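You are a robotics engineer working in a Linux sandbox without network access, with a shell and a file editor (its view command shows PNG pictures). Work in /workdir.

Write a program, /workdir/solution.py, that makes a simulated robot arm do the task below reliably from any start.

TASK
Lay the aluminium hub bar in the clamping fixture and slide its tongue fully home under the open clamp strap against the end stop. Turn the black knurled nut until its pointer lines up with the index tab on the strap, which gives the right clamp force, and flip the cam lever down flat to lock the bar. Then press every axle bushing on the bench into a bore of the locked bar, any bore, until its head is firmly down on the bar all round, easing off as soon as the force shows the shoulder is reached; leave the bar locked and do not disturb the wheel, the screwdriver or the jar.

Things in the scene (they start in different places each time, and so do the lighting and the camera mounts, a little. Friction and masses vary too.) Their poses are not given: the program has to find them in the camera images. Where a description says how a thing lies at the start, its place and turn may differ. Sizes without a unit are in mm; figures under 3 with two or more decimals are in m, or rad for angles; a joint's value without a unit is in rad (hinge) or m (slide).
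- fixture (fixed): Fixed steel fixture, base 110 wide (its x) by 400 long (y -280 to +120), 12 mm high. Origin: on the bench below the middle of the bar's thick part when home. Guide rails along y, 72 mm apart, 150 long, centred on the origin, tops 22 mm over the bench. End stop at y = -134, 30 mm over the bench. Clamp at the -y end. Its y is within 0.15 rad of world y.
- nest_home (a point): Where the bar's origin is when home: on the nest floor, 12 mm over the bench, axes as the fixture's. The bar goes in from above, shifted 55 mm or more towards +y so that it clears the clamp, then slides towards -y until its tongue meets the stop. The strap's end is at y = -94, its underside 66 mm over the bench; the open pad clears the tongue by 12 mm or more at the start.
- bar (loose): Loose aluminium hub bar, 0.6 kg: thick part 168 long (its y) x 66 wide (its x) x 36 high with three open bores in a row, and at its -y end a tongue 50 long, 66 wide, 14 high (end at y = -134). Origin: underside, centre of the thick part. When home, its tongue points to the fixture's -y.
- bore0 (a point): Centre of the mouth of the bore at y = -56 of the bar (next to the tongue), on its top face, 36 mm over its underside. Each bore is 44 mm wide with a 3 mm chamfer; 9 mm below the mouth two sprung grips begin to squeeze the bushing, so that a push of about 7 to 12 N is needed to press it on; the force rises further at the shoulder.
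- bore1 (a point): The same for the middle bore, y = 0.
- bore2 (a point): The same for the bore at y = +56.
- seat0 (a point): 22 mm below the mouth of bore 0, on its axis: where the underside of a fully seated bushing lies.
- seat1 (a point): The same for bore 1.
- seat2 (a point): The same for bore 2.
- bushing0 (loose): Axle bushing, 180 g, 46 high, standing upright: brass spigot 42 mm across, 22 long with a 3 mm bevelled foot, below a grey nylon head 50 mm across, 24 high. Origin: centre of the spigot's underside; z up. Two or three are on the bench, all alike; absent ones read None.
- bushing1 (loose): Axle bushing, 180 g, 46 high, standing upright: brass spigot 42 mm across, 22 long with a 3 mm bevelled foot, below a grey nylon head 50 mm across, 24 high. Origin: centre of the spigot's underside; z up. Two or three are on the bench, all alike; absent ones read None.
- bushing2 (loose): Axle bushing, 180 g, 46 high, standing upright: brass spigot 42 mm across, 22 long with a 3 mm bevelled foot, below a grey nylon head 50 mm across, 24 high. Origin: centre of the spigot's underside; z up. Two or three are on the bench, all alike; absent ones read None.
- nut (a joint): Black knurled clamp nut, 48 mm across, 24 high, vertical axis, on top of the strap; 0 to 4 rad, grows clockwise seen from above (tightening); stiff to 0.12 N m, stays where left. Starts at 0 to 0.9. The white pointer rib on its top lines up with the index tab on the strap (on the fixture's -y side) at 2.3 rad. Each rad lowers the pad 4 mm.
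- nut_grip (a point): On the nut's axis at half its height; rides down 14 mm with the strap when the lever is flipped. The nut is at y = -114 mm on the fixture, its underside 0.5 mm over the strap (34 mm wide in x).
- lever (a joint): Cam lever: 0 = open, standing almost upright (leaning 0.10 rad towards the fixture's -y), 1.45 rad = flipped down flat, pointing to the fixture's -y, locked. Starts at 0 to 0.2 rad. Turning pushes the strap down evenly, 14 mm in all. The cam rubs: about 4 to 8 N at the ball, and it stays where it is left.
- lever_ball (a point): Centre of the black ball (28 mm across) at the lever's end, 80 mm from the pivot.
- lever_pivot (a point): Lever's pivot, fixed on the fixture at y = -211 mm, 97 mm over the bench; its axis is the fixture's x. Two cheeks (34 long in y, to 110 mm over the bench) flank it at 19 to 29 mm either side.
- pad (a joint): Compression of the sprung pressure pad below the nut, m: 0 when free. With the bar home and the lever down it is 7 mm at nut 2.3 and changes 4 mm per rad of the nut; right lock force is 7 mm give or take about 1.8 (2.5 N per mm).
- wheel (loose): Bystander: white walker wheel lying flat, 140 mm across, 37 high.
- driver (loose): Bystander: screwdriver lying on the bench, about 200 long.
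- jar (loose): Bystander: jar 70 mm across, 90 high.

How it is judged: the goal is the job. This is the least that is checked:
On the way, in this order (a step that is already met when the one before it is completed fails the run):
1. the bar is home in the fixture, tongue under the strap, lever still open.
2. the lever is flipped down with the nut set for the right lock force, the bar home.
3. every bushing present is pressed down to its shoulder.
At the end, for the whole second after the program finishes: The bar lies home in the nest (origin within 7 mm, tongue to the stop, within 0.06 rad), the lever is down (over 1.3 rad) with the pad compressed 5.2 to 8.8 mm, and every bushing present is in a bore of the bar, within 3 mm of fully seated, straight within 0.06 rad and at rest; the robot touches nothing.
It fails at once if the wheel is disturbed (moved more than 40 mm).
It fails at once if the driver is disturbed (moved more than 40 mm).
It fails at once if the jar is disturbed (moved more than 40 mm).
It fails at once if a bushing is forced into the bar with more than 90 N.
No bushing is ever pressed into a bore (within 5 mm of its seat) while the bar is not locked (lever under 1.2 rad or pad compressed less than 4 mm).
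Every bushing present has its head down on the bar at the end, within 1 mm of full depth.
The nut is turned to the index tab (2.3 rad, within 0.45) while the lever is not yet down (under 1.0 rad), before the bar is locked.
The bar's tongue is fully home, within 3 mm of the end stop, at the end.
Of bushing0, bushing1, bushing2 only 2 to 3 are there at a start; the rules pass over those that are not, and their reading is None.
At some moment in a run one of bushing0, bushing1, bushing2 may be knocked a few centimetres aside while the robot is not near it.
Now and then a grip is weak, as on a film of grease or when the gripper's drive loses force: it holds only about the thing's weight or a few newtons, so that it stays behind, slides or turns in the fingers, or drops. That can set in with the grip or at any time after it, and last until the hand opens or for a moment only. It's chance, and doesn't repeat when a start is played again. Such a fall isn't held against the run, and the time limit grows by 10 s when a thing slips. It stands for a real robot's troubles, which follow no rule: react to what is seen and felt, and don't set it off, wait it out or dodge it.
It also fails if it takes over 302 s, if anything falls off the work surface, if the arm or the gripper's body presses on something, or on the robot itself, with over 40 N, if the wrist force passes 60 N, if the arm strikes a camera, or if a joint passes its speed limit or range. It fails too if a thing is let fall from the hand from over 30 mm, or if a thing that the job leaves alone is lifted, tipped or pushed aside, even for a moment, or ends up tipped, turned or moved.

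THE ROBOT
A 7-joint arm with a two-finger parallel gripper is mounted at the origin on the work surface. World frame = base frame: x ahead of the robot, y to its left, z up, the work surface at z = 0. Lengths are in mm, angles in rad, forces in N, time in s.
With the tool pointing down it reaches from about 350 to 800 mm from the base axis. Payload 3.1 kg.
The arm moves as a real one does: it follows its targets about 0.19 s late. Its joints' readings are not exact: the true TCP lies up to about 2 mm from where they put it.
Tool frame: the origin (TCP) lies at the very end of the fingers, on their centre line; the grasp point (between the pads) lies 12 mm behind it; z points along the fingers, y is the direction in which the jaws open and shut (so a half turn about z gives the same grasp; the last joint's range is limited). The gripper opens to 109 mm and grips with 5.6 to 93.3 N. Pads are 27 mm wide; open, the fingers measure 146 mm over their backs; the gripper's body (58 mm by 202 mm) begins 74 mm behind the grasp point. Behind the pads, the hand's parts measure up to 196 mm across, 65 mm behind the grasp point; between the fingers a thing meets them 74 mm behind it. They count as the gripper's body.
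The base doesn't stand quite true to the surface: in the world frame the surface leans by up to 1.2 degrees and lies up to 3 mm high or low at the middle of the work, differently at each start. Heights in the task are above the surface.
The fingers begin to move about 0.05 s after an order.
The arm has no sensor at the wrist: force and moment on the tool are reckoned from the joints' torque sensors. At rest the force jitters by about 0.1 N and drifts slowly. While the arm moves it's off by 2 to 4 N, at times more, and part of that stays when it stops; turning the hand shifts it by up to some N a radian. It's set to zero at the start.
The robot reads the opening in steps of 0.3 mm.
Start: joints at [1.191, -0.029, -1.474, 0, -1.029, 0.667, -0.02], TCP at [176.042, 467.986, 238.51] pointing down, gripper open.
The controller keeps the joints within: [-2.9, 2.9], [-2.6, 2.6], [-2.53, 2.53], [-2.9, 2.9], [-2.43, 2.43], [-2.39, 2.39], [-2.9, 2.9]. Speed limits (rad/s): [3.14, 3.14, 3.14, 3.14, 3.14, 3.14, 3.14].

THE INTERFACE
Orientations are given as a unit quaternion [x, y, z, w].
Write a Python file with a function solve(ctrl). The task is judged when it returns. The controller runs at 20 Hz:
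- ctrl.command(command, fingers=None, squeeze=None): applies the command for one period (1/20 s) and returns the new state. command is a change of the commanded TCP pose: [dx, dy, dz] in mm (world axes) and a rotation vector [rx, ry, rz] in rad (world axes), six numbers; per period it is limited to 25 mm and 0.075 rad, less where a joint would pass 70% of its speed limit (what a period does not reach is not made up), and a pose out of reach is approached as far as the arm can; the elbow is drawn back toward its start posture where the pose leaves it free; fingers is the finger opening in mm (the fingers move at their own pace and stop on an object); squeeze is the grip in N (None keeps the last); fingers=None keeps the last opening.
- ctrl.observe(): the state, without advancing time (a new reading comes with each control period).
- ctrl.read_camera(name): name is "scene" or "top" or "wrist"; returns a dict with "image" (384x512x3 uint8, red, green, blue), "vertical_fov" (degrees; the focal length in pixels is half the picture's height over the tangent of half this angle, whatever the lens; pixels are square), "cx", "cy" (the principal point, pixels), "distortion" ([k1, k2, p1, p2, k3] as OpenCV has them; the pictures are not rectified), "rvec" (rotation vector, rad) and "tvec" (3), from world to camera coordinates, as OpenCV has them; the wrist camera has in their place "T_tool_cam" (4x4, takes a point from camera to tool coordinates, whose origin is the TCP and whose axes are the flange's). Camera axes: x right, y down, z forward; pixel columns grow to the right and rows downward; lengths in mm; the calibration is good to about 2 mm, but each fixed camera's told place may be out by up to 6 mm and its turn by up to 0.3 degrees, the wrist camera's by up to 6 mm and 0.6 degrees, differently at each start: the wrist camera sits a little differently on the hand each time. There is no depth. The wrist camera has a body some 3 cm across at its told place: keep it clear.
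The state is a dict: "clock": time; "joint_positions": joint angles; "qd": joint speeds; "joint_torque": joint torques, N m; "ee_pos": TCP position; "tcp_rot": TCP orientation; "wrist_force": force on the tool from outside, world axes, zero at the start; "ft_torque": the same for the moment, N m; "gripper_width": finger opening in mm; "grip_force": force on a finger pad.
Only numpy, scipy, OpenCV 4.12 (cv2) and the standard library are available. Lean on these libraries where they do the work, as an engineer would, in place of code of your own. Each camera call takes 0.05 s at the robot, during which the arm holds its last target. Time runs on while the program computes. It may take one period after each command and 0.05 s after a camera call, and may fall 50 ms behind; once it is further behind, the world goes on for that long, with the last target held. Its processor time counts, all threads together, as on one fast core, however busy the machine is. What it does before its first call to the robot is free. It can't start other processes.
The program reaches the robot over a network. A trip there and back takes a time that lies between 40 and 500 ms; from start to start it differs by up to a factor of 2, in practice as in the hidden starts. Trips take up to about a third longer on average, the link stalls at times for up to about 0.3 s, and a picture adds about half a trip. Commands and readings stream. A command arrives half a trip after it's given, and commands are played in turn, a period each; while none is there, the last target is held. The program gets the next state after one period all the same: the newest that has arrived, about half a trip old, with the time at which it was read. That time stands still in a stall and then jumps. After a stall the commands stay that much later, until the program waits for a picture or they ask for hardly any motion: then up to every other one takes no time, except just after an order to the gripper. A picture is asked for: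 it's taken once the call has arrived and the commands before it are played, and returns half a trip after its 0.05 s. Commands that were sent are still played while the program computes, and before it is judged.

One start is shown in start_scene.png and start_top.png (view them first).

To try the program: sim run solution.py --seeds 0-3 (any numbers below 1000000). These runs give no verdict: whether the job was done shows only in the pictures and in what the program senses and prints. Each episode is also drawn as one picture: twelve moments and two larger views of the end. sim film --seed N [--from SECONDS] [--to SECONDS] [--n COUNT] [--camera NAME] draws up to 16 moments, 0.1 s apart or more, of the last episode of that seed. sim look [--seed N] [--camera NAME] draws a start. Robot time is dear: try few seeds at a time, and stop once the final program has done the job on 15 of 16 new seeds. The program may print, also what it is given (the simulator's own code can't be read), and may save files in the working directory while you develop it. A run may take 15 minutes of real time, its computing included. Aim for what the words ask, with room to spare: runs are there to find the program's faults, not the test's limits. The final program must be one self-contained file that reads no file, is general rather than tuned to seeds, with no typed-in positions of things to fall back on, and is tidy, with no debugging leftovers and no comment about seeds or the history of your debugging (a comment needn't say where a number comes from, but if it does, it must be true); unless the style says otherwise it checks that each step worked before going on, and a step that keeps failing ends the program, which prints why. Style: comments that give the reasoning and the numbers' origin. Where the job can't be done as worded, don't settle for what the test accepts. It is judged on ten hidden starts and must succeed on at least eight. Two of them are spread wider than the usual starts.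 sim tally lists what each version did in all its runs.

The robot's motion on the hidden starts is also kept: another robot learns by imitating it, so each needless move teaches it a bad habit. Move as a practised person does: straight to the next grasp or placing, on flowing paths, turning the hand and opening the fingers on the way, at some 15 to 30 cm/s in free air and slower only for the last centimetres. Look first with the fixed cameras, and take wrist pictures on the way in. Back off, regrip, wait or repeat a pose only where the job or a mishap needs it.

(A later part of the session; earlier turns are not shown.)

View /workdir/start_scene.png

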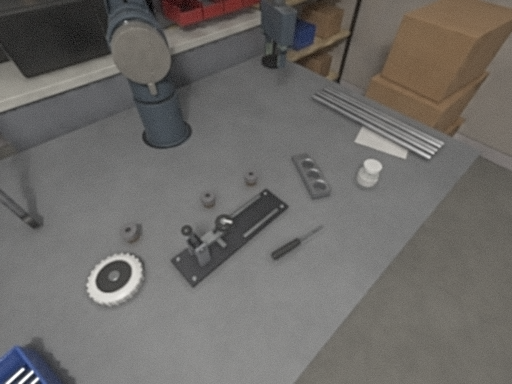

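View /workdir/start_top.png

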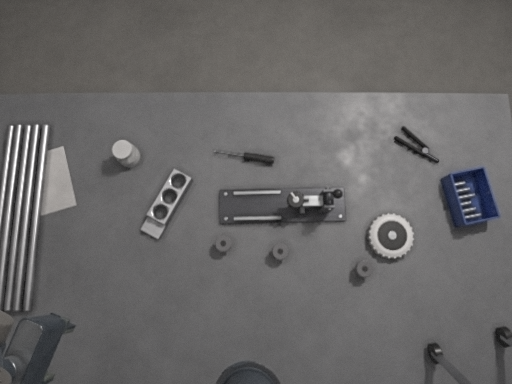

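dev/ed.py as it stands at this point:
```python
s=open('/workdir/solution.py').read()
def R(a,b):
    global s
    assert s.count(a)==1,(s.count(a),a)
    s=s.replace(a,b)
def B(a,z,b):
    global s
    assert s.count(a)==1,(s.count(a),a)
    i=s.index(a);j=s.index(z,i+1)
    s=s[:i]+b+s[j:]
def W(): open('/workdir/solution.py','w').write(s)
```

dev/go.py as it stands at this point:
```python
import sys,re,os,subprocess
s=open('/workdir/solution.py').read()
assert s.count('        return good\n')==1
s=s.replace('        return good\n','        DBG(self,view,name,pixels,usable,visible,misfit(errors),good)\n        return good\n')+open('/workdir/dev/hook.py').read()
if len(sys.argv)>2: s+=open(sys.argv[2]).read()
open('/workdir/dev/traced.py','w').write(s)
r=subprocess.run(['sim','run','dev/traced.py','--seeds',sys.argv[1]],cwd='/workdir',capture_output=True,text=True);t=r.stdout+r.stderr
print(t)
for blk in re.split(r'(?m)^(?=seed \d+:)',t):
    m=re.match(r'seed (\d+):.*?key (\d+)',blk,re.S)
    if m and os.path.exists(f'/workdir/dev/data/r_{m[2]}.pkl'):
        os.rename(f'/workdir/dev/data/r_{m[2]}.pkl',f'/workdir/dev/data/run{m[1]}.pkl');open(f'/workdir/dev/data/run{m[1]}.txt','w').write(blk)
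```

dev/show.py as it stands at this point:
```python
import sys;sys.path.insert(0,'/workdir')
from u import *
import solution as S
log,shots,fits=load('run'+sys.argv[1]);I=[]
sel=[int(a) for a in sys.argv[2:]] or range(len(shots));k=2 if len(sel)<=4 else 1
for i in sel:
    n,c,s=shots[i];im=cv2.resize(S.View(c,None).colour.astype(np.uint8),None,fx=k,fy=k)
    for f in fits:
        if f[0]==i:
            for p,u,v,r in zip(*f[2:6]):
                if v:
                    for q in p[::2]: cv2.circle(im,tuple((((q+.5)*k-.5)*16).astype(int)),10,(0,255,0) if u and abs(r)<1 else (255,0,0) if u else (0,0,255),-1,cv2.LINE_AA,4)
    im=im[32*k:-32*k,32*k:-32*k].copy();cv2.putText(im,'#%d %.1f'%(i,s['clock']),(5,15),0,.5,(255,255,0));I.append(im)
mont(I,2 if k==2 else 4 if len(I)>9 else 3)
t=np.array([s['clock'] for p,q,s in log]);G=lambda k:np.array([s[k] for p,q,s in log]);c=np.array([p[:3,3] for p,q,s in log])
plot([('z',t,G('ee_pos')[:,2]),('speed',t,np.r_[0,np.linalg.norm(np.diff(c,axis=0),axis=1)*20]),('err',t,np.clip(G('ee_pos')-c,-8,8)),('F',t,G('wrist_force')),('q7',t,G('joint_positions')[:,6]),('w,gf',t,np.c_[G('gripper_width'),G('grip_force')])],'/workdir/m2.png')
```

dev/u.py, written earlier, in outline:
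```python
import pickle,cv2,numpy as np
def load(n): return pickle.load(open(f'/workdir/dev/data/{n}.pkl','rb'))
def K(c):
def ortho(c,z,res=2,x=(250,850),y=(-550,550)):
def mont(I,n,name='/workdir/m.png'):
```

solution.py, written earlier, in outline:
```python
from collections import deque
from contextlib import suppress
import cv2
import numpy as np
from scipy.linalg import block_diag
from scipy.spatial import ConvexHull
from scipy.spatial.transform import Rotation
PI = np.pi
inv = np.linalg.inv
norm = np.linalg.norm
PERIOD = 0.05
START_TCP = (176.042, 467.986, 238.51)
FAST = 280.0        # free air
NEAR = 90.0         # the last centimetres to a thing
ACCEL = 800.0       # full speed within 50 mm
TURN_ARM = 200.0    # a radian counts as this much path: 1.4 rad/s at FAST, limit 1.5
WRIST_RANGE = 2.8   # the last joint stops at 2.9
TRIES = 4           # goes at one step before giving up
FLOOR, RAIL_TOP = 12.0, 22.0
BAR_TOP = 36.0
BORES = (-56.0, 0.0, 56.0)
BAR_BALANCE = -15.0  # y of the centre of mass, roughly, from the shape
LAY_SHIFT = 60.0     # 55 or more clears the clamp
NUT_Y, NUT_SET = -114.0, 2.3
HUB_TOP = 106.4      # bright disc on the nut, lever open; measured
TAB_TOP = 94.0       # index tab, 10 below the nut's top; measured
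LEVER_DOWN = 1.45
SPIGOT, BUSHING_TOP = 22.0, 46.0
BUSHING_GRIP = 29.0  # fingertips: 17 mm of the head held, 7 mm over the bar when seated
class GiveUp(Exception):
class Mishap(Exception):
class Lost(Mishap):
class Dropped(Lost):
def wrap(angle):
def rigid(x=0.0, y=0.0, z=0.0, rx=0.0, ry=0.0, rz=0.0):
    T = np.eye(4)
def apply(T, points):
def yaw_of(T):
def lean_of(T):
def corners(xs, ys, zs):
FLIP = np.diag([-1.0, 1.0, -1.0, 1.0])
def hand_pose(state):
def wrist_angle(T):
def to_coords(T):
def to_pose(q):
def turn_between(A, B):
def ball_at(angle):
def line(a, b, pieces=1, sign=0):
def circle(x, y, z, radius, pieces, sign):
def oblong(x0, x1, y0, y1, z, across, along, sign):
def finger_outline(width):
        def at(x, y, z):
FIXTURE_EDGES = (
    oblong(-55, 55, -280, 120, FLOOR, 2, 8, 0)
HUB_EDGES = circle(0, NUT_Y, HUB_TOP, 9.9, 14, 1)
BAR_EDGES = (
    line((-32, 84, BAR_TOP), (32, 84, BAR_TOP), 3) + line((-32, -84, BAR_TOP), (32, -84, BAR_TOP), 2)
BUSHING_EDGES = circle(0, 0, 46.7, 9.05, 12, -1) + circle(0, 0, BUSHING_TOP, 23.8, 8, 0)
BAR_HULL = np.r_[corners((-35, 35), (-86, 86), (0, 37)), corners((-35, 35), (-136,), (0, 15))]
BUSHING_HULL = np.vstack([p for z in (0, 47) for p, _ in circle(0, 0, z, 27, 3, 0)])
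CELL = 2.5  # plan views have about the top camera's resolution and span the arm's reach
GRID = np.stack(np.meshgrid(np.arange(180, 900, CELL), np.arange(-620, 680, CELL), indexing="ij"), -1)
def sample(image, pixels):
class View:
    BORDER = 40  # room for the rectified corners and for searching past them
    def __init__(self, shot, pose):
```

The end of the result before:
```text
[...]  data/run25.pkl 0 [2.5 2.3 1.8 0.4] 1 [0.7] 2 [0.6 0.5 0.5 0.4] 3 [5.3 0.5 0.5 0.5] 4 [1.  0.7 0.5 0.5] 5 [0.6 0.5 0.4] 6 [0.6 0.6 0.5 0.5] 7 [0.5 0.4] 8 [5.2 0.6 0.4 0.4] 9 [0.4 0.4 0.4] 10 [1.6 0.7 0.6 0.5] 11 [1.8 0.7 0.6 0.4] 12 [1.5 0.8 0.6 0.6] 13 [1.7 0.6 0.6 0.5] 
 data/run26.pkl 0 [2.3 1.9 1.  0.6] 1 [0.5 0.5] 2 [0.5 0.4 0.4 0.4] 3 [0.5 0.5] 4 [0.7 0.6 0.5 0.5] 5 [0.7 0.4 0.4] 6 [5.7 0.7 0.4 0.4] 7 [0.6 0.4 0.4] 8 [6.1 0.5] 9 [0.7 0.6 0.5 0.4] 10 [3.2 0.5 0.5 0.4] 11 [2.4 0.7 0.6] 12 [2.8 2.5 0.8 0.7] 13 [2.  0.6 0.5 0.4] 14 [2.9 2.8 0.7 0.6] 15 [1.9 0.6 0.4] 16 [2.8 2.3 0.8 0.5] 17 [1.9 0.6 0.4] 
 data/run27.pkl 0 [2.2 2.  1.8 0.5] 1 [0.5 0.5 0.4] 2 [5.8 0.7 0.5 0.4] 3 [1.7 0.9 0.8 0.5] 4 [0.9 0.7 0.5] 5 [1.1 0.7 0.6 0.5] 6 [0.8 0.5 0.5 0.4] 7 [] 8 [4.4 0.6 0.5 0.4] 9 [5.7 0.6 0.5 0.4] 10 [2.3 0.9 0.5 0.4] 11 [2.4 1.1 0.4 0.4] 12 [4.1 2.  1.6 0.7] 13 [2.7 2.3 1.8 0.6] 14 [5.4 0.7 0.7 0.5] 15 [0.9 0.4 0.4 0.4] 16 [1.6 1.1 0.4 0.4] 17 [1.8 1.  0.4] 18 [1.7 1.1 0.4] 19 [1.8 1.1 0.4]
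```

```bash
cd /workdir/dev; python3 - <<'E'
from ed import *
R('score < THR:','score < 1.2:  # measured: 1.7 and up for a bushing, 1.0 at most for anything else')
R('''        self.move((rigid(*gone * direction) @ start, NEAR))
''','''        self.step(rigid(*gone * direction) @ start)
''')
R('''    def grip(self, squeeze, size):
        self.catch_up()
''','''    def grip(self, squeeze, size):
        self.wait(lambda: norm(self.state["ee_pos"] - self.target[:3, 3]) < 10)
        for _ in range(3):  # the fingers obey 0.14 s sooner than the arm
            self.step()
''')
B('    def catch_up(self):','    def feel','')
R('''        self.catch_up()
        self.opening, self.held_width''','''        # Letting go under load would make the arm spring forward.
        self.wait(lambda: norm(self.state["wrist_force"] - self.force_zero) < 14, 1.0)
        self.opening, self.held_width''')
R('''                arm.move((grasp @ rigid(rz=-turn), FAST))
''','''                arm.move((grasp @ rigid(rz=-turn), FAST))
                arm.wait(lambda: turn_between(arm.pose, arm.target) < 0.05)
''')
R('np.arange(-0.2, 4.1, 0.01), 2)','np.arange(-0.1, 4.1, 0.01), 0)')
R('''        if not seen:
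            raise Lost("it is not where it was expected")
        place = min(seen, key=lambda xy: norm(xy - place))
''','''        place = min(self.standing, key=lambda xy: norm(xy - place))
''')
R('seen = self.update_bushings(view)','self.update_bushings(view)')
R('''        return seen
''','')
R('''BUSHING_EDGES, 8):
            raise Lost("it is unclear in the wrist picture")''','''BUSHING_EDGES, 20):
            raise Lost("it is not where it was expected")''')
R('def check_hold(self, view, name, edges, hold):','def check_hold(self, view, name, edges, hold, shift, swing):')
R('(5, 0.3, 6, 0.005, 0.1, 0.005)','(shift, 0.3, 6, 0.005, swing, 0.005)')
R('''it can slide between the pads or turn about
        the jaws' axis.  Returns''','''it can sink between the pads, and perhaps `shift`
        along them or `swing` about the jaws' axis.  Returns''')
R('for a in np.arange(-0.3, 0.31, 0.1)]','\n                 for a in swing * np.arange(-3, 4)]')
R('(0, -6, -12) \n','(0, -6, -12)\n')
R('BAR_EDGES, hold)','BAR_EDGES, hold, 5, 0.1)')
R('BUSHING_EDGES, hold)','BUSHING_EDGES, hold, 0.7, 0.01)  # it hangs plumb')
R('norm(slip[:3, 3]) < 2.5','norm(slip[:3, 3]) < 3')
R('''            arm.release(68)
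            view = self.wrist_picture()
''','''            arm.release(68)
            view = self.wrist_picture()
''')
R('proud < 1.5:','proud < 3.5:')
W()
E
cd ..; time python3 dev/go.py 1-4 | grep -v "match .* ok"
```

```text
seed 1: ran (50.65 s, 1.02 s of it while the program computed)
  peaks (forces smoothed over 0.04 s; joint_speed as a share of its limit): {'wrist_N': 32.55, 'joint_speed': 0.45}
  printed:
      0.6 read_nut [0.84 0.61]
      5.0 grip (65.7, 60.0)
      7.9 check_hold [ 0.    0.03  1.62  1.   37.88  0.35]
      10.9 feel (-0.27, 'dur 1.9', 'dF', array([-2.69, -0.93, 21.86]))
      12.6 feel (-0.74, 'dur 0.9', 'dF', array([-1.96, 10.56,  4.19]))
      15.4 read_nut [0.81 0.86]
      16.7 grip (47.3, 17.5)
      19.1 #5 match bar BAD 4/7/9 [ 0.66  1.34 -0.  ] [ 0.04 -0.01 -5.33]
      19.1 read_nut [2.3  1.04]
      21.2 read_lever [0.   0.96]
      21.7 grip (26.9, 25.0)
      24.6 feel (1.75, 'dur 1.8', 'dF', array([-2.44,  0.68,  8.78]))
      25.8 #7 match fixture BAD 3/3/3 [ 0.95 -8.7  -0.55] [-2.49  0.06 13.71]
      25.9 read_lever [1.41 0.9 ]
      29.5 grip (49.2, 50.0)
      32.4 check_hold [ 0.18  0.06  1.02  0.06  1.67 -0.  ]
      32.4 #9 match fixture BAD 6/6/6 [ 0.94 -8.7  -0.47] [-2.9   0.09 13.66]
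      32.5 #9 match bar BAD 6/10/11 [ 0.62  1.36 -0.01] [ 0.05 -0.01 -5.13]
      35.4 feel (-0.53, 'dur 2.5', 'dF', array([-5.87, -2.07, 26.71]))
      41.1 grip (49.5, 26.6)
      43.5 check_hold [-0.05  0.04  0.    0.13 -0.06 -0.  ]
      46.4 feel (-1.72, 'dur 2.5', 'dF', array([-5.17,  0.28, 30.2 ]))
    done: the bar is locked and 2 bushings are seated
      mount [ 3.75  0.38 -0.17  3.9   3.17  2.71] lean [-0.45 -0.96 19.89]
    key 223218
seed 2: ran (67.68 s, 1.62 s of it while the program computed)
  peaks (forces smoothed over 0.04 s; joint_speed as a share of its limit): {'wrist_N': 35.38, 'joint_speed': 0.45}
  printed:
      0.7 read_nut [0.48 0.65]
      5.6 grip (65.7, 60.0)
    loading the bar: it slipped out of the fingers
      10.8 grip (65.7, 60.0)
    the bar has slipped 3 mm and 0.03 rad in the fingers
      13.6 check_hold [ 0.51  0.    3.07  0.18 28.93 -2.33]
      16.2 feel (-1.96, 'dur 1.6', 'dF', array([-4.53, -1.57, 23.62]))
      18.1 feel (-0.74, 'dur 1.0', 'dF', array([ 0.76, 10.91, -1.95]))
      20.7 read_nut [0.36 0.95]
      22.0 grip (47.3, 35.0)
      24.7 #6 match bar BAD 5/8/10 [-0.66  0.96 -0.  ] [-0.01 -0.03 -4.11]
      24.7 read_nut [2.28 1.14]
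      27.1 read_lever [0.09 0.89]
      27.8 grip (26.9, 25.0)
      30.3 feel (1.27, 'dur 1.4', 'dF', array([-2.7 ,  0.63,  7.88]))
      31.8 #8 match fixture BAD 2/4/4 [-8.54 -0.36 -0.41] [ 0.26 -0.87 -3.89]
      31.8 read_lever [1.42 0.86]
      35.6 grip (49.2, 50.0)
      38.6 check_hold [-0.24  0.06 -0.47 -0.21 -0.92 -0.  ]
      38.6 #10 match fixture BAD 6/6/6 [-8.54 -0.37 -0.37] [ 0.01 -0.78 -3.95]
      38.6 #10 match bar BAD 6/10/11 [-0.62  0.89 -0.  ] [-0.   -0.03 -4.28]
      41.3 feel (-1.87, 'dur 2.4', 'dF', array([-4.82, -1.9 , 26.39]))
      47.4 grip (49.2, 50.0)
      50.1 check_hold [-0.16  0.05  0.03 -0.09 -0.48 -0.  ]
      52.8 feel (-2.18, 'dur 2.4', 'dF', array([-5.56, -2.58, 27.57]))
      58.2 grip (49.2, 50.2)
      60.5 check_hold [ 0.18  0.05  0.09 -0.01  1.65 -0.  ]
      63.3 feel (-1.83, 'dur 2.4', 'dF', array([-6.54, -1.14, 32.38]))
    done: the bar is locked and 3 bushings are seated
      mount [-0.87 -1.35 -2.51  1.9  -0.86 -6.  ] lean [-1.07 11.22  1.85]
    key 465596
seed 3: ran (74.93 s, 1.71 s of it while the program computed)
  peaks (forces smoothed over 0.04 s; joint_speed as a share of its limit): {'wrist_N': 32.1, 'joint_speed': 0.45}
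  printed:
      0.5 read_nut [0.6 0.6]
      5.1 grip (65.7, 60.0)
    the bar has slipped 3 mm and 0.03 rad in the fingers
      8.8 check_hold [ 0.31 -0.04  3.12 -0.24 26.67 -0.44]
      11.3 feel (-1.53, 'dur 1.4', 'dF', array([-5.96, -2.16, 26.75]))
      13.1 feel (-0.21, 'dur 1.1', 'dF', array([-1.42,  9.07, -4.32]))
      15.6 #4 match bar BAD 7/14/17 [0. 0. 0.] [0. 0. 0.]
    loading the bar: it is short of the stop
      19.6 grip (65.7, 60.0)
      20.4 feel (-0.83, 'dur 0.8', 'dF', array([-4.88, 11.43,  8.06]))
      23.1 read_nut [0.56 0.95]
      24.3 grip (47.3, 35.0)
      26.8 #7 match bar BAD 2/4/6 [10.84  0.44 -0.01] [ 0.07  0.11 41.92]
      26.8 read_nut [2.28 0.98]
      28.8 read_lever [0.06 0.8 ]
      29.5 grip (26.9, 25.0)
      32.0 feel (1.86, 'dur 1.4', 'dF', array([-2.2 ,  0.37,  7.14]))
      33.0 #9 match fixture BAD 1/2/2 [-3.04  5.93 -0.39] [ 1.38 -2.12 -5.57]
      33.1 read_lever [1.41 0.88]
      36.5 grip (49.2, 50.0)
      39.5 check_hold [-0.26 -0.08 -0.99  0.09 -1.19  0.  ]
      39.5 #11 match fixture BAD 5/5/5 [-3.03  5.93 -0.31] [ 1.09 -2.04 -5.52]
      39.5 #11 match bar BAD 4/6/10 [10.89  0.34 -0.01] [ 0.07  0.11 41.7 ]
      40.7 feel (-24.24, 'dur 0.8', 'dF', array([-7.  ,  1.37, 30.52]))
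      41.8 #12 match bushing BAD 5/8/20 [0. 0. 0.] [0. 0. 0.]
    fitting a bushing: it is not in the bore
      51.2 grip (49.2, 50.2)
      53.4 check_hold [-0.36  0.11 -1.06 -0.43 -1.31 -0.  ]
      53.5 #15 match bar BAD 4/6/6 [10.89  0.34 -0.01] [ 0.07  0.11 41.69]
      54.6 feel (-23.89, 'dur 0.8', 'dF', array([-5.67,  0.11, 31.3 ]))
      55.7 #16 match bushing BAD 7/8/18 [0. 0. 0.] [0. 0. 0.]
    fitting a bushing: it is not in the bore
      64.9 grip (49.2, 50.0)
      67.1 check_hold [-0.54  0.1  -1.18 -0.32 -2.01 -0.  ]
      67.1 #19 match bar BAD 9/15/21 [10.89  0.32 -0.01] [ 0.07  0.11 41.65]
      68.4 feel (-24.25, 'dur 0.9', 'dF', array([-5.48,  0.41, 33.41]))
      69.5 #20 match bushing BAD 6/9/20 [0. 0. 0.] [0. 0. 0.]
    fitting a bushing: it is not in the bore
    giving up: fitting a bushing failed 4 times; last: no other is seen standing on the bench
      mount [-0.83  2.36  1.88  2.41  5.68  0.23] lean [ -3.35   3.85 -12.66]
    key 46950
seed 4: ran (59.32 s, 1.15 s of it while the program computed)
  peaks (forces smoothed over 0.04 s; joint_speed as a share of its limit): {'wrist_N': 26.47, 'joint_speed': 0.44}
  printed:
      0.5 read_nut [0.87 0.62]
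      5.0 grip (65.7, 60.0)
      7.2 check_hold [ 0.93  0.16 -0.55 -0.12  7.52 -0.63]
      9.7 feel (0.16, 'dur 1.4', 'dF', array([-1.93, -1.09, 12.23]))
      11.3 feel (-1.11, 'dur 0.8', 'dF', array([1.06, 9.93, 1.27]))
      13.9 read_nut [0.85 1.12]
      15.1 grip (47.3, 35.0)
      17.3 read_nut [2.3  1.04]
      19.2 read_lever [0.1  0.95]
      19.9 grip (26.9, 27.7)
      22.4 feel (1.65, 'dur 1.5', 'dF', array([-1.85, -0.13,  7.31]))
      23.4 read_lever [1.44 0.86]
      27.2 grip (49.2, 50.0)
      29.8 check_hold [ 0.09  0.12  0.42 -0.29  0.89  0.  ]
      32.4 feel (-0.47, 'dur 2.2', 'dF', array([-5.38,  0.36, 21.77]))
      38.2 grip (49.2, 50.0)
      40.5 check_hold [-0.1   0.09  0.23 -0.14  0.45  0.  ]
      40.6 #12 match bar BAD 5/6/6 [-0.32  0.19  0.04] [ 0.02 -0.01  1.56]
      43.1 feel (-0.89, 'dur 2.2', 'dF', array([-4.05, -0.94, 24.13]))
      49.3 grip (49.2, 50.0)
      52.3 check_hold [-0.16  0.06 -0.34 -0.26 -0.17  0.  ]
      52.4 #15 match bar BAD 6/9/9 [-0.31  0.22  0.05] [0.02 0.01 1.49]
      55.0 feel (0.01, 'dur 2.2', 'dF', array([-4.92,  1.59, 21.28]))
    done: the bar is locked and 3 bushings are seated
      mount [-0.62  4.64 -3.4   1.16  4.73  4.87] lean [ 1.96 -1.59 10.07]
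    key 513893
seed 1 drawn, picture: /workdir/pics/film_43_1.png
seed 2 drawn, picture: /workdir/pics/film_43_2.png
seed 3 drawn, picture: /workdir/pics/film_43_3.png
seed 4 drawn, picture: /workdir/pics/film_43_4.png
4 run


real	1m49.661s
user	0m0.074s
sys	0m0.007s
```

```bash
cd /workdir/dev; python3 show.py 2; cp ../m2.png ../m3.png; python3 show.py 3 3 4 6 11
```

View /workdir/m.png

View /workdir/m3.png

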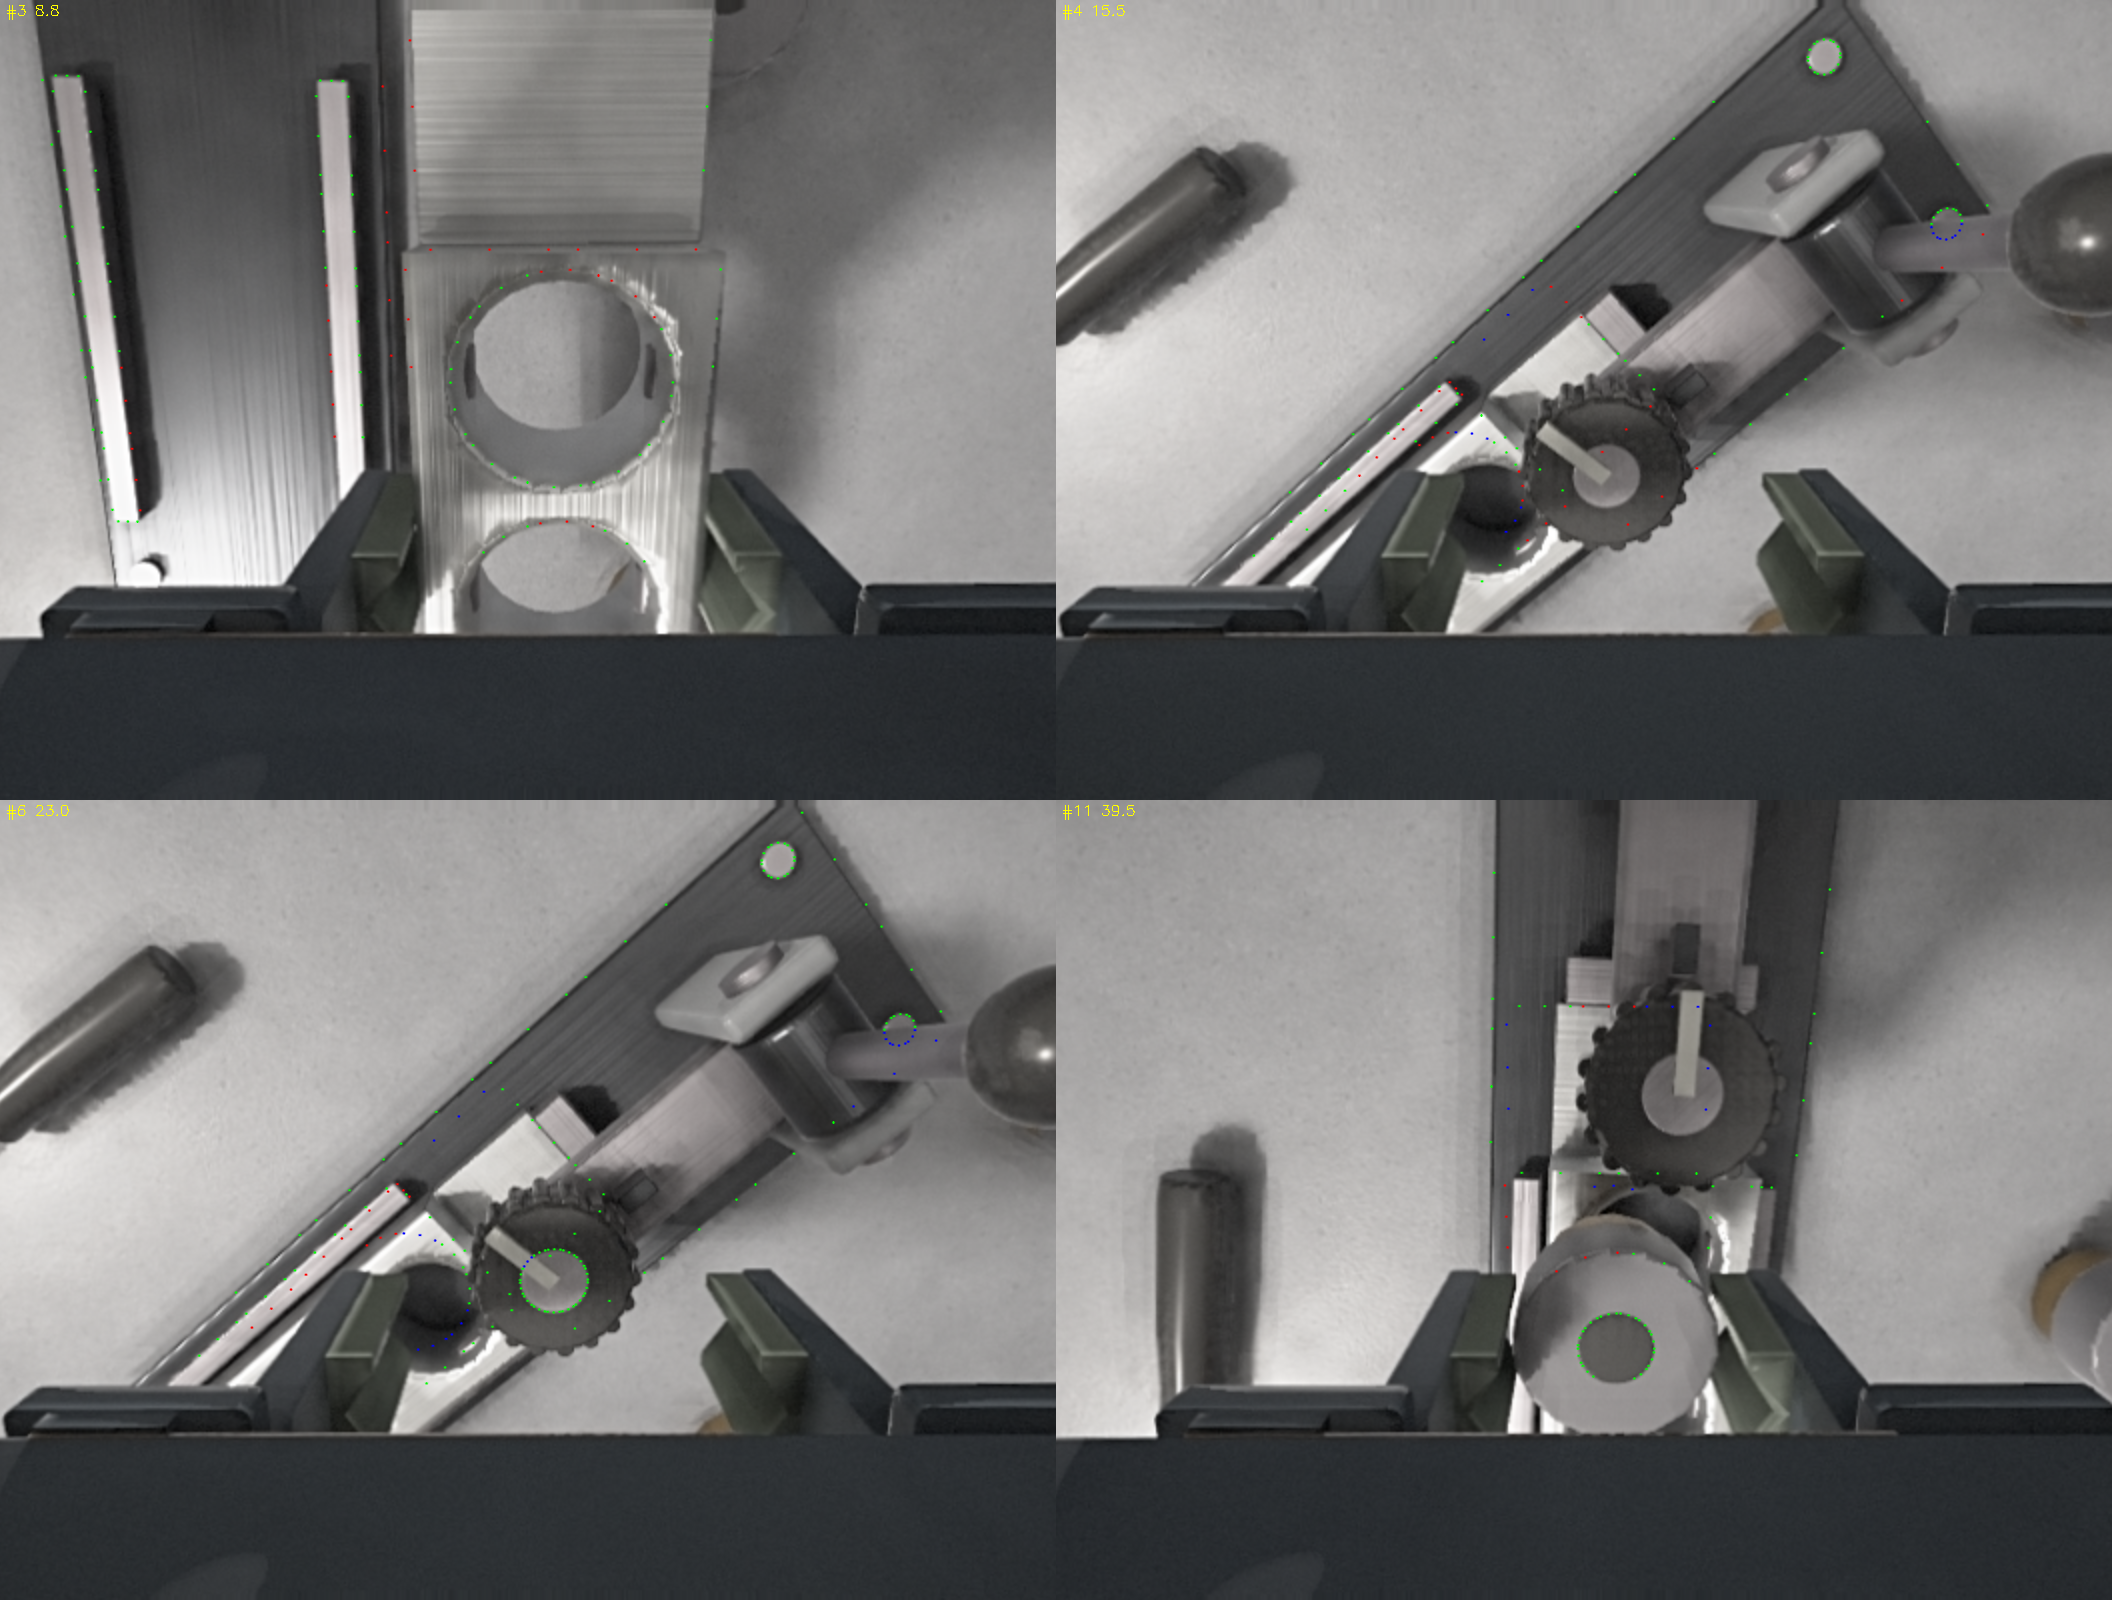

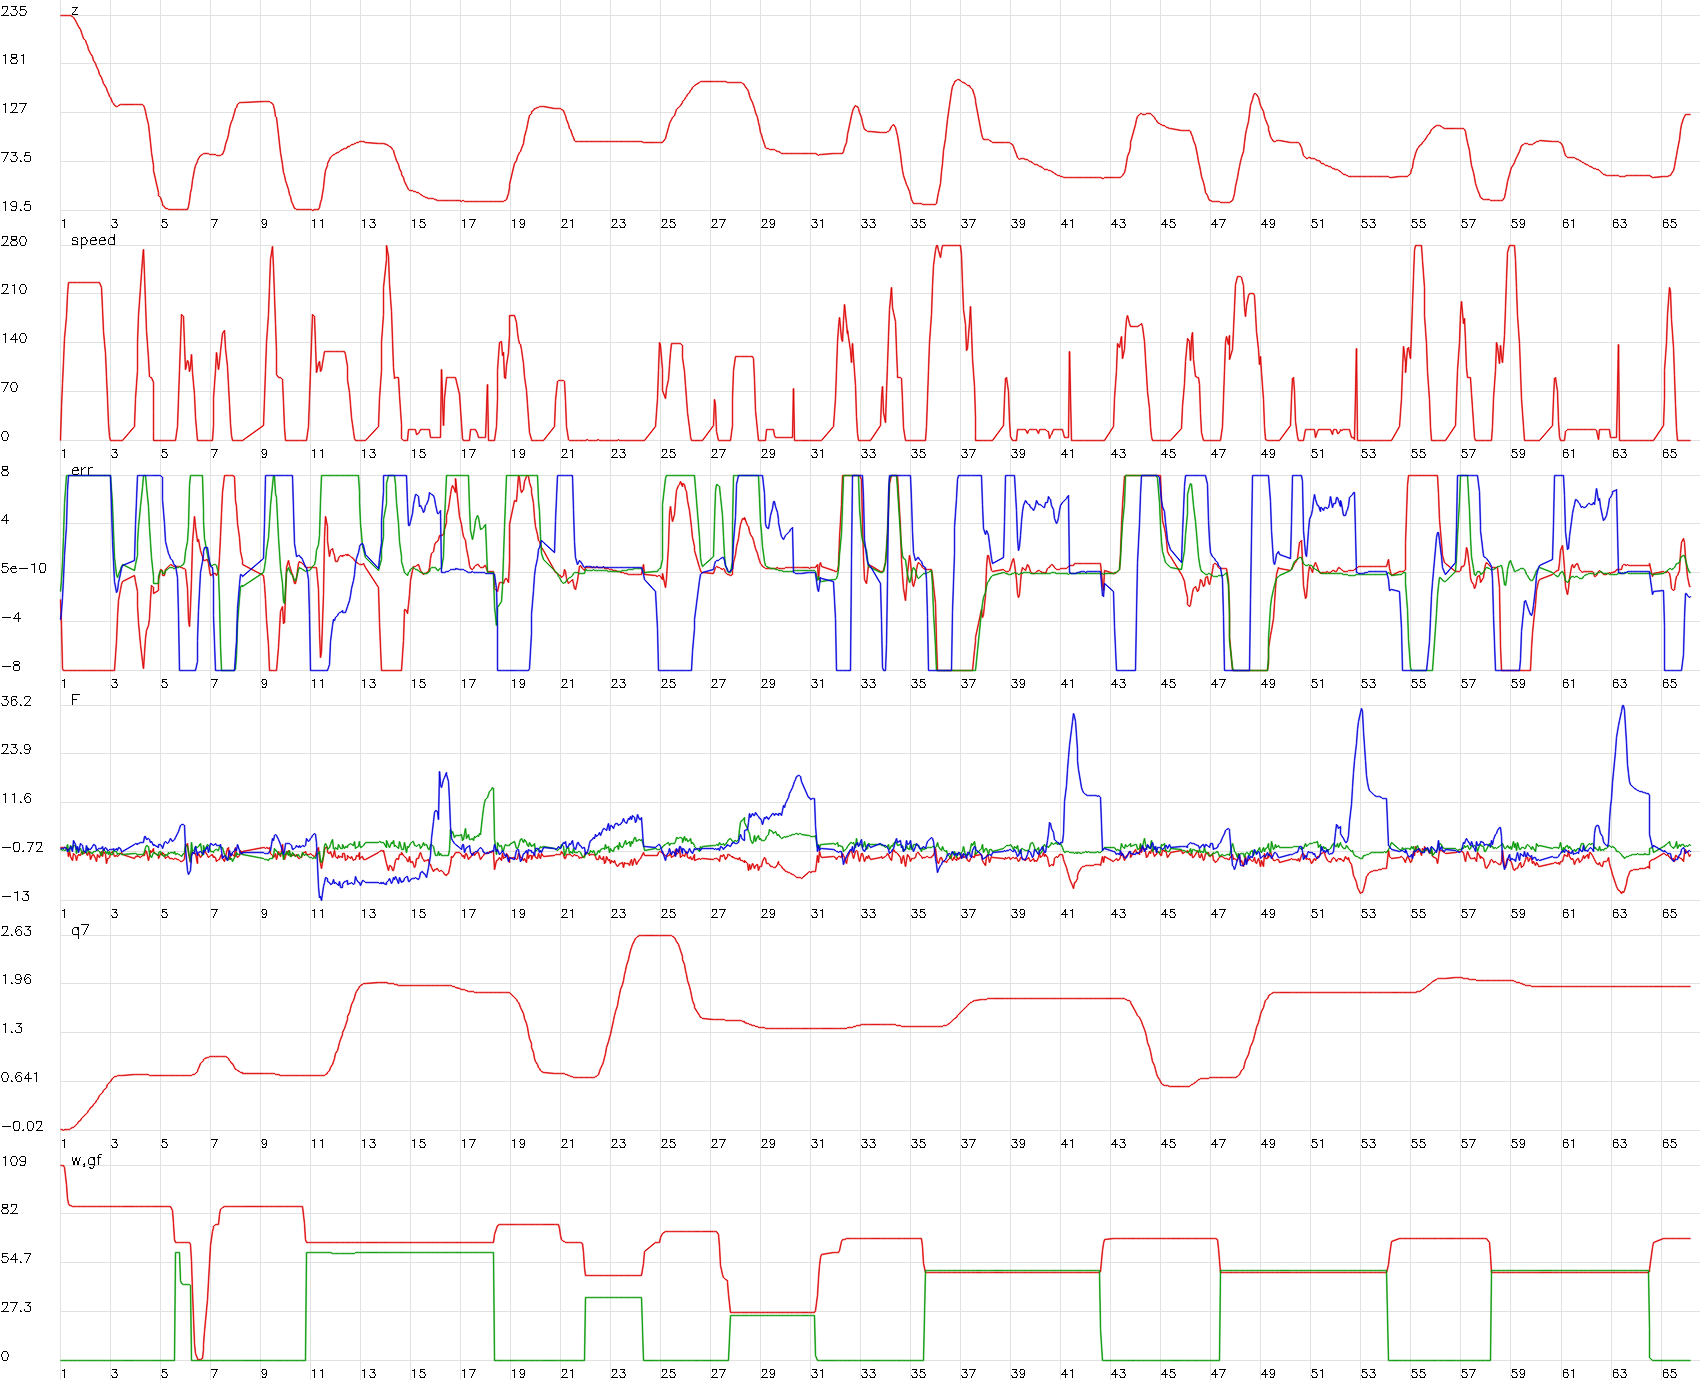

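```bash
cd /workdir/dev; cat > bundle.py <<'E'
import sys,re;sys.path.insert(0,'/workdir')
from u import *
from solution import *
np.set_printoptions(suppress=True,precision=2,linewidth=220)
D=dict(ri=36,ro=46,rl=75,pw=55,sx=40,sy=100,sy2=-262,sz=17.4,sr=5.95,hz=107,hr=9.9,fx=13.45,fo=16.2,fs=17.75,px=12.45,qy=-.1,bx=27.2,dr=9.05,dz=46.7,rr=23.8,br=23.9,bz=35.5,w0=31.6,w1=32.6,tw=33,ye=84,ys=-84,yt=-134)
def fixture(d,w): return oblong(-d['pw'],d['pw'],-280,120,12,2,8,0)+oblong(d['ri'],d['ro'],-d['rl'],d['rl'],22,1,5,1)+oblong(-d['ro'],-d['ri'],-d['rl'],d['rl'],22,1,5,1)+sum((circle(x*d['sx'],y,d['sz'],d['sr'],6,1) for x in(-1,1) for y in(d['sy'],d['sy2'])),[])
def bar(d,w): return (line((-32,d['ye'],36),(32,d['ye'],36),3)+line((-32,d['ys'],36),(32,d['ys'],36),2)+line((-32,d['yt'],14),(32,d['yt'],14),3)+sum((line((s*d['tw'],-134,14),(s*d['tw'],-95,14))+line((s*d['w1'],-84,36),(s*d['w0'],-30,36),2)+line((s*d['w0'],-30,36),(s*d['w0'],30,36),2)+line((s*d['w0'],30,36),(s*d['w1'],84,36),2) for s in(1,-1)),[])+sum((circle(0,y,d['bz'],d['br'],10,-1) for y in BORES),[]))
def bushing(d,w): return circle(0,0,d['dz'],d['dr'],12,-1)+circle(0,0,46,d['rr'],8,0)
def strap(d,w): return circle(0,-114,d['hz'],d['hr'],14,1)
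def hand(d,w):
    E=[]
    for s in(1,-1):
        at=lambda x,y,z:(x,s*(w/2+y),z)
        E+=line(at(d['fx'],8.5,0),at(d['fx'],14.5,0),2)+line(at(d['px'],1,0),at(d['px'],7,0))+line(at(d['fx'],d['fo'],0),at(d['fx'],d['fs'],40),3)+line(at(-d['px'],d['qy'],1),at(-d['px'],d['qy'],12),2)
    return E
MOD=dict(fixture=fixture,bar=bar,bushing=bushing,strap=strap,hand=hand)
sig=[1.5]*len(D)
def frame(par,T,s): i=len(sig);sig.extend(s);return(par,T,np.arange(i,i+6))
def pose(f,x): T=f[1]@rigid(*x[f[2]]);return T if f[0] is None else pose(f[0],x)@T
def slots(f): return set() if f is None else set(f[2])|slots(f[0])
O=[];e=1e-4;runs={}
for r in sys.argv[1:]:
    log,shots,fits=load('run'+r);lev=float(re.search(r'read_lever \[ *(\S+)',open(f'data/run{r}.txt').read())[1])
    F0=[f for f in fits if f[1]=='fixture'][-1][7];F=frame(None,F0,[3]*3+[.01]*3);nest=None
    m0=fits[-1][8];cam=frame(None,FLIP@shots[1][1]['T_tool_cam']@rigid(*m0),[3]*3+[.01]*3);H={}
    for i,name,pix,us,vis,res,good,T,m,lv in fits:
        if not good: continue
        n,c,s=shots[i]
        if i not in H: H[i]=frame(None,hand_pose(s),[.3]*3+[.0008]*3),View(c,None)
        h,v=H[i];L=inv(F0)@T;kind=name
        if name=='hand': f=h
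        elif name=='fixture': f=F
        elif name=='strap': f=frame(F,rigid(z=-14*lev/1.45),[.01,.01,.15,e,e,e])
        elif s['grip_force']>5:
            L=inv(h[1])@T;kind+='H';f=frame(h,rigid(L[0,3],0,L[2,3],rz=yaw_of(L)),[1,1,3,.01,.01,.01])
        elif L[2,3]<6: kind+='B';f=frame(F,rigid(*L[:2,3],rz=yaw_of(L)),[3,3,.6,.002,.002,.02])
        elif name=='bar':
            if abs(L[0,3])>4: continue
            nest=f=nest or frame(F,rigid(L[0,3],0,12,rz=yaw_of(L)),[2,.3,.02,e,e,.02]);kind+='N'
        else: kind+='S';f=frame(nest,rigid(0,56*round(L[1,3]/56),14),[.4,.5,.05,.002,.002,e])
        O.append((name,kind,f,(h,cam[1],cam[2]),v,s['gripper_width'],vis,pix))
    runs[r]=cam,m0,F,nest
sig=np.array(sig);x=np.zeros(len(sig));d0=np.array(list(D.values()),float)
def pts(o,x): return np.array([p for p,s in MOD[o[0]](dict(zip(D,d0+x[:len(D)])),o[5])])
def draw(o,x,P=None): return o[4].pixels(apply(inv(pose(o[3],x))@pose(o[2],x),pts(o,x) if P is None else P))
for it in range(7):
    A=np.diag(1/sig**2);b=x/sig**2;st={}
    for o in O:
        P=pts(o,x);uv=draw(o,x,P);sg=np.array([s for p,s in MOD[o[0]](D,o[5])]);t,n,c=nearest_edges(o[4],o[7] if it<2 else uv,sg,2);ok=o[6]&(c>3)
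        f=lambda x,P=None:((draw(o,x,P)-t)*n).sum(-1).mean(1)
        r=f(x,P);ix=list(range(len(D)))+sorted(slots(o[2])^slots(o[3]));J=np.zeros((len(r),len(ix)))
        for a,k in enumerate(ix): y=x.copy();y[k]+=1e-5;J[:,a]=(f(y,None if k<len(D) else P)-r)/1e-5
        w=ok/(.4**2+r**2*(it>0));A[np.ix_(ix,ix)]+=J.T*w@J;b[ix]+=J.T*w@r;st.setdefault(o[1],[]).append(np.where(ok,r,np.nan))
    x-=np.linalg.solve(A,b)
C=np.sqrt(np.diag(inv(A)))
print({k:'%.2f+-%.2f'%(a,c) for k,a,c in zip(D,d0+x[:len(D)],C)})
import warnings;warnings.simplefilter('ignore')
for k,v in st.items(): print(k,len(v),'\n med',np.nanmedian(v,0).round(1),'\n rms',np.sqrt(np.nanmean(np.square(v),0)).round(1))
U=np.array([1,1,1,1e3,1e3,1e3])
for r,(cam,m0,F,nest) in runs.items(): print(r,(m0+x[cam[2]])*U,'d',x[cam[2]]*U,'F',x[F[2]]*U,nest and x[nest[2]][:2])
for o in O:
    if o[1]=='barH': print(pose((None,*o[2][1:]),x)[:3,3],x[o[2][2]][3:]*1e3)
E
time OMP_NUM_THREADS=1 python3 bundle.py 0 1 2 3 4 25 26 27
```

```text
{'ri': '36.33+-0.05', 'ro': '45.84+-0.03', 'rl': '74.53+-0.07', 'pw': '54.69+-0.03', 'sx': '40.00+-0.03', 'sy': '99.84+-0.07', 'sy2': '-262.08+-0.07', 'sz': '16.69+-0.12', 'sr': '5.95+-0.02', 'hz': '106.46+-0.15', 'hr': '9.89+-0.02', 'fx': '13.50+-0.17', 'fo': '16.08+-0.19', 'fs': '17.51+-0.19', 'px': '12.52+-0.17', 'qy': '-0.13+-0.14', 'bx': '27.20+-1.50', 'dr': '9.03+-0.01', 'dz': '47.04+-0.11', 'rr': '24.16+-0.04', 'br': '23.93+-0.02', 'bz': '35.54+-0.12', 'w0': '31.64+-0.04', 'w1': '32.50+-0.06', 'tw': '32.71+-0.06', 'ye': '84.15+-0.06', 'ys': '-84.21+-0.06', 'yt': '-133.63+-0.08'}
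hand 8 
 med [-0.6 -0.3 -0.4 -0.1 -0.1 -0.1  0.   0.1 -0.3 -0.5 -0.4 -0.1 -0.  -0.1  0.1 -0. ] 
 rms [1.  0.6 0.7 0.2 0.1 0.2 0.7 0.7 0.5 0.5 0.5 0.2 0.2 0.2 0.3 0.4]
barB 9 
 med [-0.1 -0.  -0.2 -0.3 -0.2  0.1  0.1  0.2  0.2 -1.  -0.5 -0.4 -0.2 -0.1  0.4  0.  -0.4  0.2 -0.1  0.2  0.1  0.5  0.5 -0.6  0.8 -0.1 -0.2  0.3 -0.2  0.   0.1 -0.1  0.4 -0.4  0.1 -0.1 -0.1  0.4 -0.4  0.1 -0.1 -0.1  0.2
 -0.7  0.1  0.  -0.3  0.3 -0.1  0.9 -0.2 -0.2] 
 rms [0.2 1.  0.2 0.9 0.3 0.2 0.3 0.2 0.2 0.9 0.7 0.6 0.5 0.4 0.6 0.2 0.5 0.4 0.3 0.3 0.7 0.9 1.  0.9 0.9 1.1 0.8 1.1 0.5 1.5 0.2 0.2 1.1 0.5 1.3 0.8 0.2 1.2 0.5 1.  0.8 0.2 0.8 0.7 0.8 0.2 0.3 1.1 0.6 0.9 1.2 0.8]
barH 17 
 med [ 0.1  0.1  0.   0.2  0.4  0.4  0.1  0.1  0.1 -1.  -0.3 -0.1  0.3  0.   0.7  0.1 -0.   0.1 -0.  -0.1  0.1  1.3  0.6 -0.2  0.3 -0.   0.4  0.3 -1.1 -0.6  0.1  0.2  0.5 -0.   1.7  0.  -0.1  0.4 -0.1  0.5 -0.  -0.4  0.2
 -0.3  0.4  0.4 -0.1  0.9  0.1  0.6  0.  -0.7] 
 rms [0.2 0.2 0.1 0.8 0.8 1.1 1.4 0.1 0.3 1.8 1.2 0.7 1.  1.  0.9 0.5 0.2 0.6 0.6 0.4 0.5 1.3 0.9 0.5 1.7 1.3 0.6 0.3 1.  0.7 0.3 0.3 0.7 0.3 1.8 0.9 0.2 0.7 0.4 1.  0.3 0.5 0.8 0.7 0.6 0.6 0.4 1.2 0.3 1.3 0.4 0.7]
fixture 50 
 med [-0.6 -0.5  0.1  0.1  0.2  0.1  0.  -0.3 -0.5 -0.1 -0.4 -0.6 -0.5 -0.2 -0.  -0.1  0.1  0.1  0.1  0.1  0.2 -0.   0.   0.  -0.  -0.  -0.1 -0.2  0.   0.  -0.   0.   0.2  0.1 -0.1 -0.1 -0.1  0.3 -0.1  0.1  0.1  0.  -0.1
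 -0.1 -0.  -0.1 -0.1 -0.2 -0.2 -0.1 -0.1  0.1  0.1 -0.1 -0.   0.  -0.  -0.1 -0.   0.   0.1  0.   0.1  0.1 -0.   0.   0.1  0.1] 
 rms [0.7 0.7 0.7 0.8 0.6 0.7 0.6 0.8 1.  0.9 0.6 1.  1.  0.7 0.6 0.8 0.6 0.3 0.6 1.  0.7 0.3 0.3 0.2 0.2 0.2 0.4 0.3 0.3 0.3 0.1 0.2 0.9 0.1 0.2 0.2 0.5 0.6 0.3 0.2 0.3 0.3 0.3 0.3 0.2 0.2 0.2 0.3 0.3 0.3 0.6 0.2 0.1 0.2
 0.2 0.2 0.2 0.3 0.3 0.3 0.3 0.3 0.2 0.8 0.6 0.2 0.2 0.2]
barN 13 
 med [-0.6  nan -0.3  0.2 -0.1 -0.1 -0.2 -0.1  0.1 -0.1  0.4  0.1 -0.   0.2  1.8  0.3 -0.3 -0.2 -0.1 -0.1  0.1  0.3  0.7 -0.3  0.1 -0.1 -0.5  0.2 -0.1  0.1 -0.  -0.2  0.4 -0.2  0.3  0.1 -0.5  0.8 -0.6  1.9 -0.1 -0.2  0.3
 -0.5  0.2 -0.1 -0.1  0.4 -0.5 -2.1 -2.  -0.1] 
 rms [0.6 nan 0.3 0.7 0.7 1.  1.3 0.7 1.1 0.9 0.9 1.1 0.9 1.  1.4 0.5 0.9 0.3 0.4 0.5 0.2 0.6 1.2 0.3 0.4 0.3 1.2 1.  0.3 1.4 0.8 0.9 1.  0.3 0.5 0.4 0.6 1.2 1.  2.  1.2 0.8 0.9 0.5 0.2 0.4 0.6 1.3 1.3 2.  2.  1.1]
strap 16 
 med [-0.   0.1 -0.1 -0.  -0.  -0.   0.1  0.   0.  -0.  -0.   0.   0.   0.1] 
 rms [0.2 0.4 0.2 0.2 0.2 0.2 0.2 0.1 0.2 0.2 0.7 0.2 0.2 0.2]
bushingB 17 
 med [-0.1 -0.2 -0.2 -0.1 -0.2 -0.1 -0.1 -0.1 -0.1 -0.1 -0.1 -0.1  0.1  0.2 -0.2 -0.2  0.2 -0.2 -0.3  0. ] 
 rms [0.4 0.4 0.5 0.3 0.2 0.3 0.2 0.1 0.2 0.2 0.3 0.3 0.7 0.9 0.9 0.8 0.7 0.7 0.5 0.8]
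bushingH 17 
 med [ 0.1  0.1 -0.1 -0.   0.   0.1  0.1  0.  -0.  -0.1  0.   0.1  0.   nan  nan  nan  nan  nan  nan -0.2] 
 rms [0.2 0.1 0.3 0.1 0.1 0.1 0.1 0.1 0.1 0.2 0.1 0.2 1.3 nan nan nan nan nan nan 1.1]
bushingS 21 
 med [-0.1  0.1  0.1  0.1  0.1  0.   0.   0.1  0.3  0.2  0.1  0.1  0.7  0.5 -0.2  0.6  1.4  0.3 -1.2 -0.1] 
 rms [0.3 0.3 0.2 0.2 0.2 0.3 0.1 0.2 0.4 0.4 0.3 0.2 0.8 0.7 1.1 1.1 1.4 0.7 1.3 1.1]
0 [-2.56 -1.08  0.61  1.55  8.63  7.09] d [-0.06 -0.08  0.25 -0.6   0.66  0.55] F [ 0.18  0.02  0.37 -0.51 -1.28 -0.29] [-0.14  0.29]
1 [ 3.51  0.36 -0.23  2.96  3.37  0.37] d [-0.25 -0.02 -0.06 -0.94  0.2  -2.34] F [ 0.03  0.44  1.24  1.96 -0.19  1.17] [0.65 0.54]
2 [-0.79 -1.58 -2.01  0.61 -1.8  -7.34] d [ 0.08 -0.23  0.5  -1.28 -0.94 -1.34] F [ 0.14  0.69  0.58  2.24 -2.01  0.32] [0.95 0.45]
3 [-1.51  2.72  1.59  2.98  7.18 -3.21] d [-0.68  0.35 -0.28  0.56  1.51 -3.44] F [-0.09  0.15  1.02  0.04 -1.55  2.97] [0.88 0.13]
4 [-1.18  4.64 -3.43  0.74  6.94  4.11] d [-0.56 -0.01 -0.03 -0.43  2.21 -0.77] F [ 0.03  0.    0.78 -0.75 -1.49  0.34] [-0.18  0.02]
25 [ 2.79 -0.61  0.4  -1.96  8.19  3.33] d [-0.26 -0.09  0.46 -0.03  0.92 -0.58] F [ 0.08  0.16  0.18 -0.    2.87 -0.84] [-0.07  0.32]
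26 [-0.29 -1.95  0.64  3.94  8.67 -6.5 ] d [-0.49 -0.04  0.66 -0.25  1.88 -1.07] F [-0.15 -0.18 -0.52 -1.68 -1.27  1.25] [ 0.58 -0.13]
27 [-2.82  2.16 -1.48 -6.26 -4.48 -0.91] d [ 0.06 -0.3   0.16 -1.71 -0.43  0.06] F [-0.1  -0.12  0.32 -0.3  -0.51  0.  ] [0.39 0.07]
[ 15.49   0.16 -17.64] [6.36 3.05 0.04]
[ 55.61   0.17 -86.1 ] [ 3.22 -0.91  0.02]
[ -0.64  -0.87 -86.9 ] [1.28 1.76 0.15]
[-15.78   0.39 -16.21] [ 5.23 -4.08  3.28]
[  0.93  -1.07 -82.71] [-4.6  -3.74  2.9 ]
[-15.04   0.35 -13.92] [11.12 -3.06  1.74]
[  1.38  -0.32 -79.79] [-4.68 -1.1   3.26]
[ 55.6    0.14 -84.38] [-1.73  0.05  0.83]
[-14.88   0.42 -12.88] [5.38 3.35 5.57]
[ 15.77   0.52 -16.69] [-3.23 -1.78  2.64]
[ 56.09   0.76 -83.37] [-1.3  -0.29 -3.35]
[ 14.18  -0.06 -17.97] [-4.17 -0.37  3.27]
[ 15.16   0.36 -17.96] [ 3.03 -0.54  5.97]
[ 56.24   0.5  -84.05] [ 2.78 -1.3  -2.93]
[ 14.19   0.05 -15.76] [ 4.15 -1.05 -0.23]
[ 55.65   0.53 -83.05] [-2.13 -4.64 -1.07]
[ -0.33  -0.11 -81.96] [-0.59  0.09  1.72]

real	0m12.039s
user	0m11.960s
sys	0m0.705s
```

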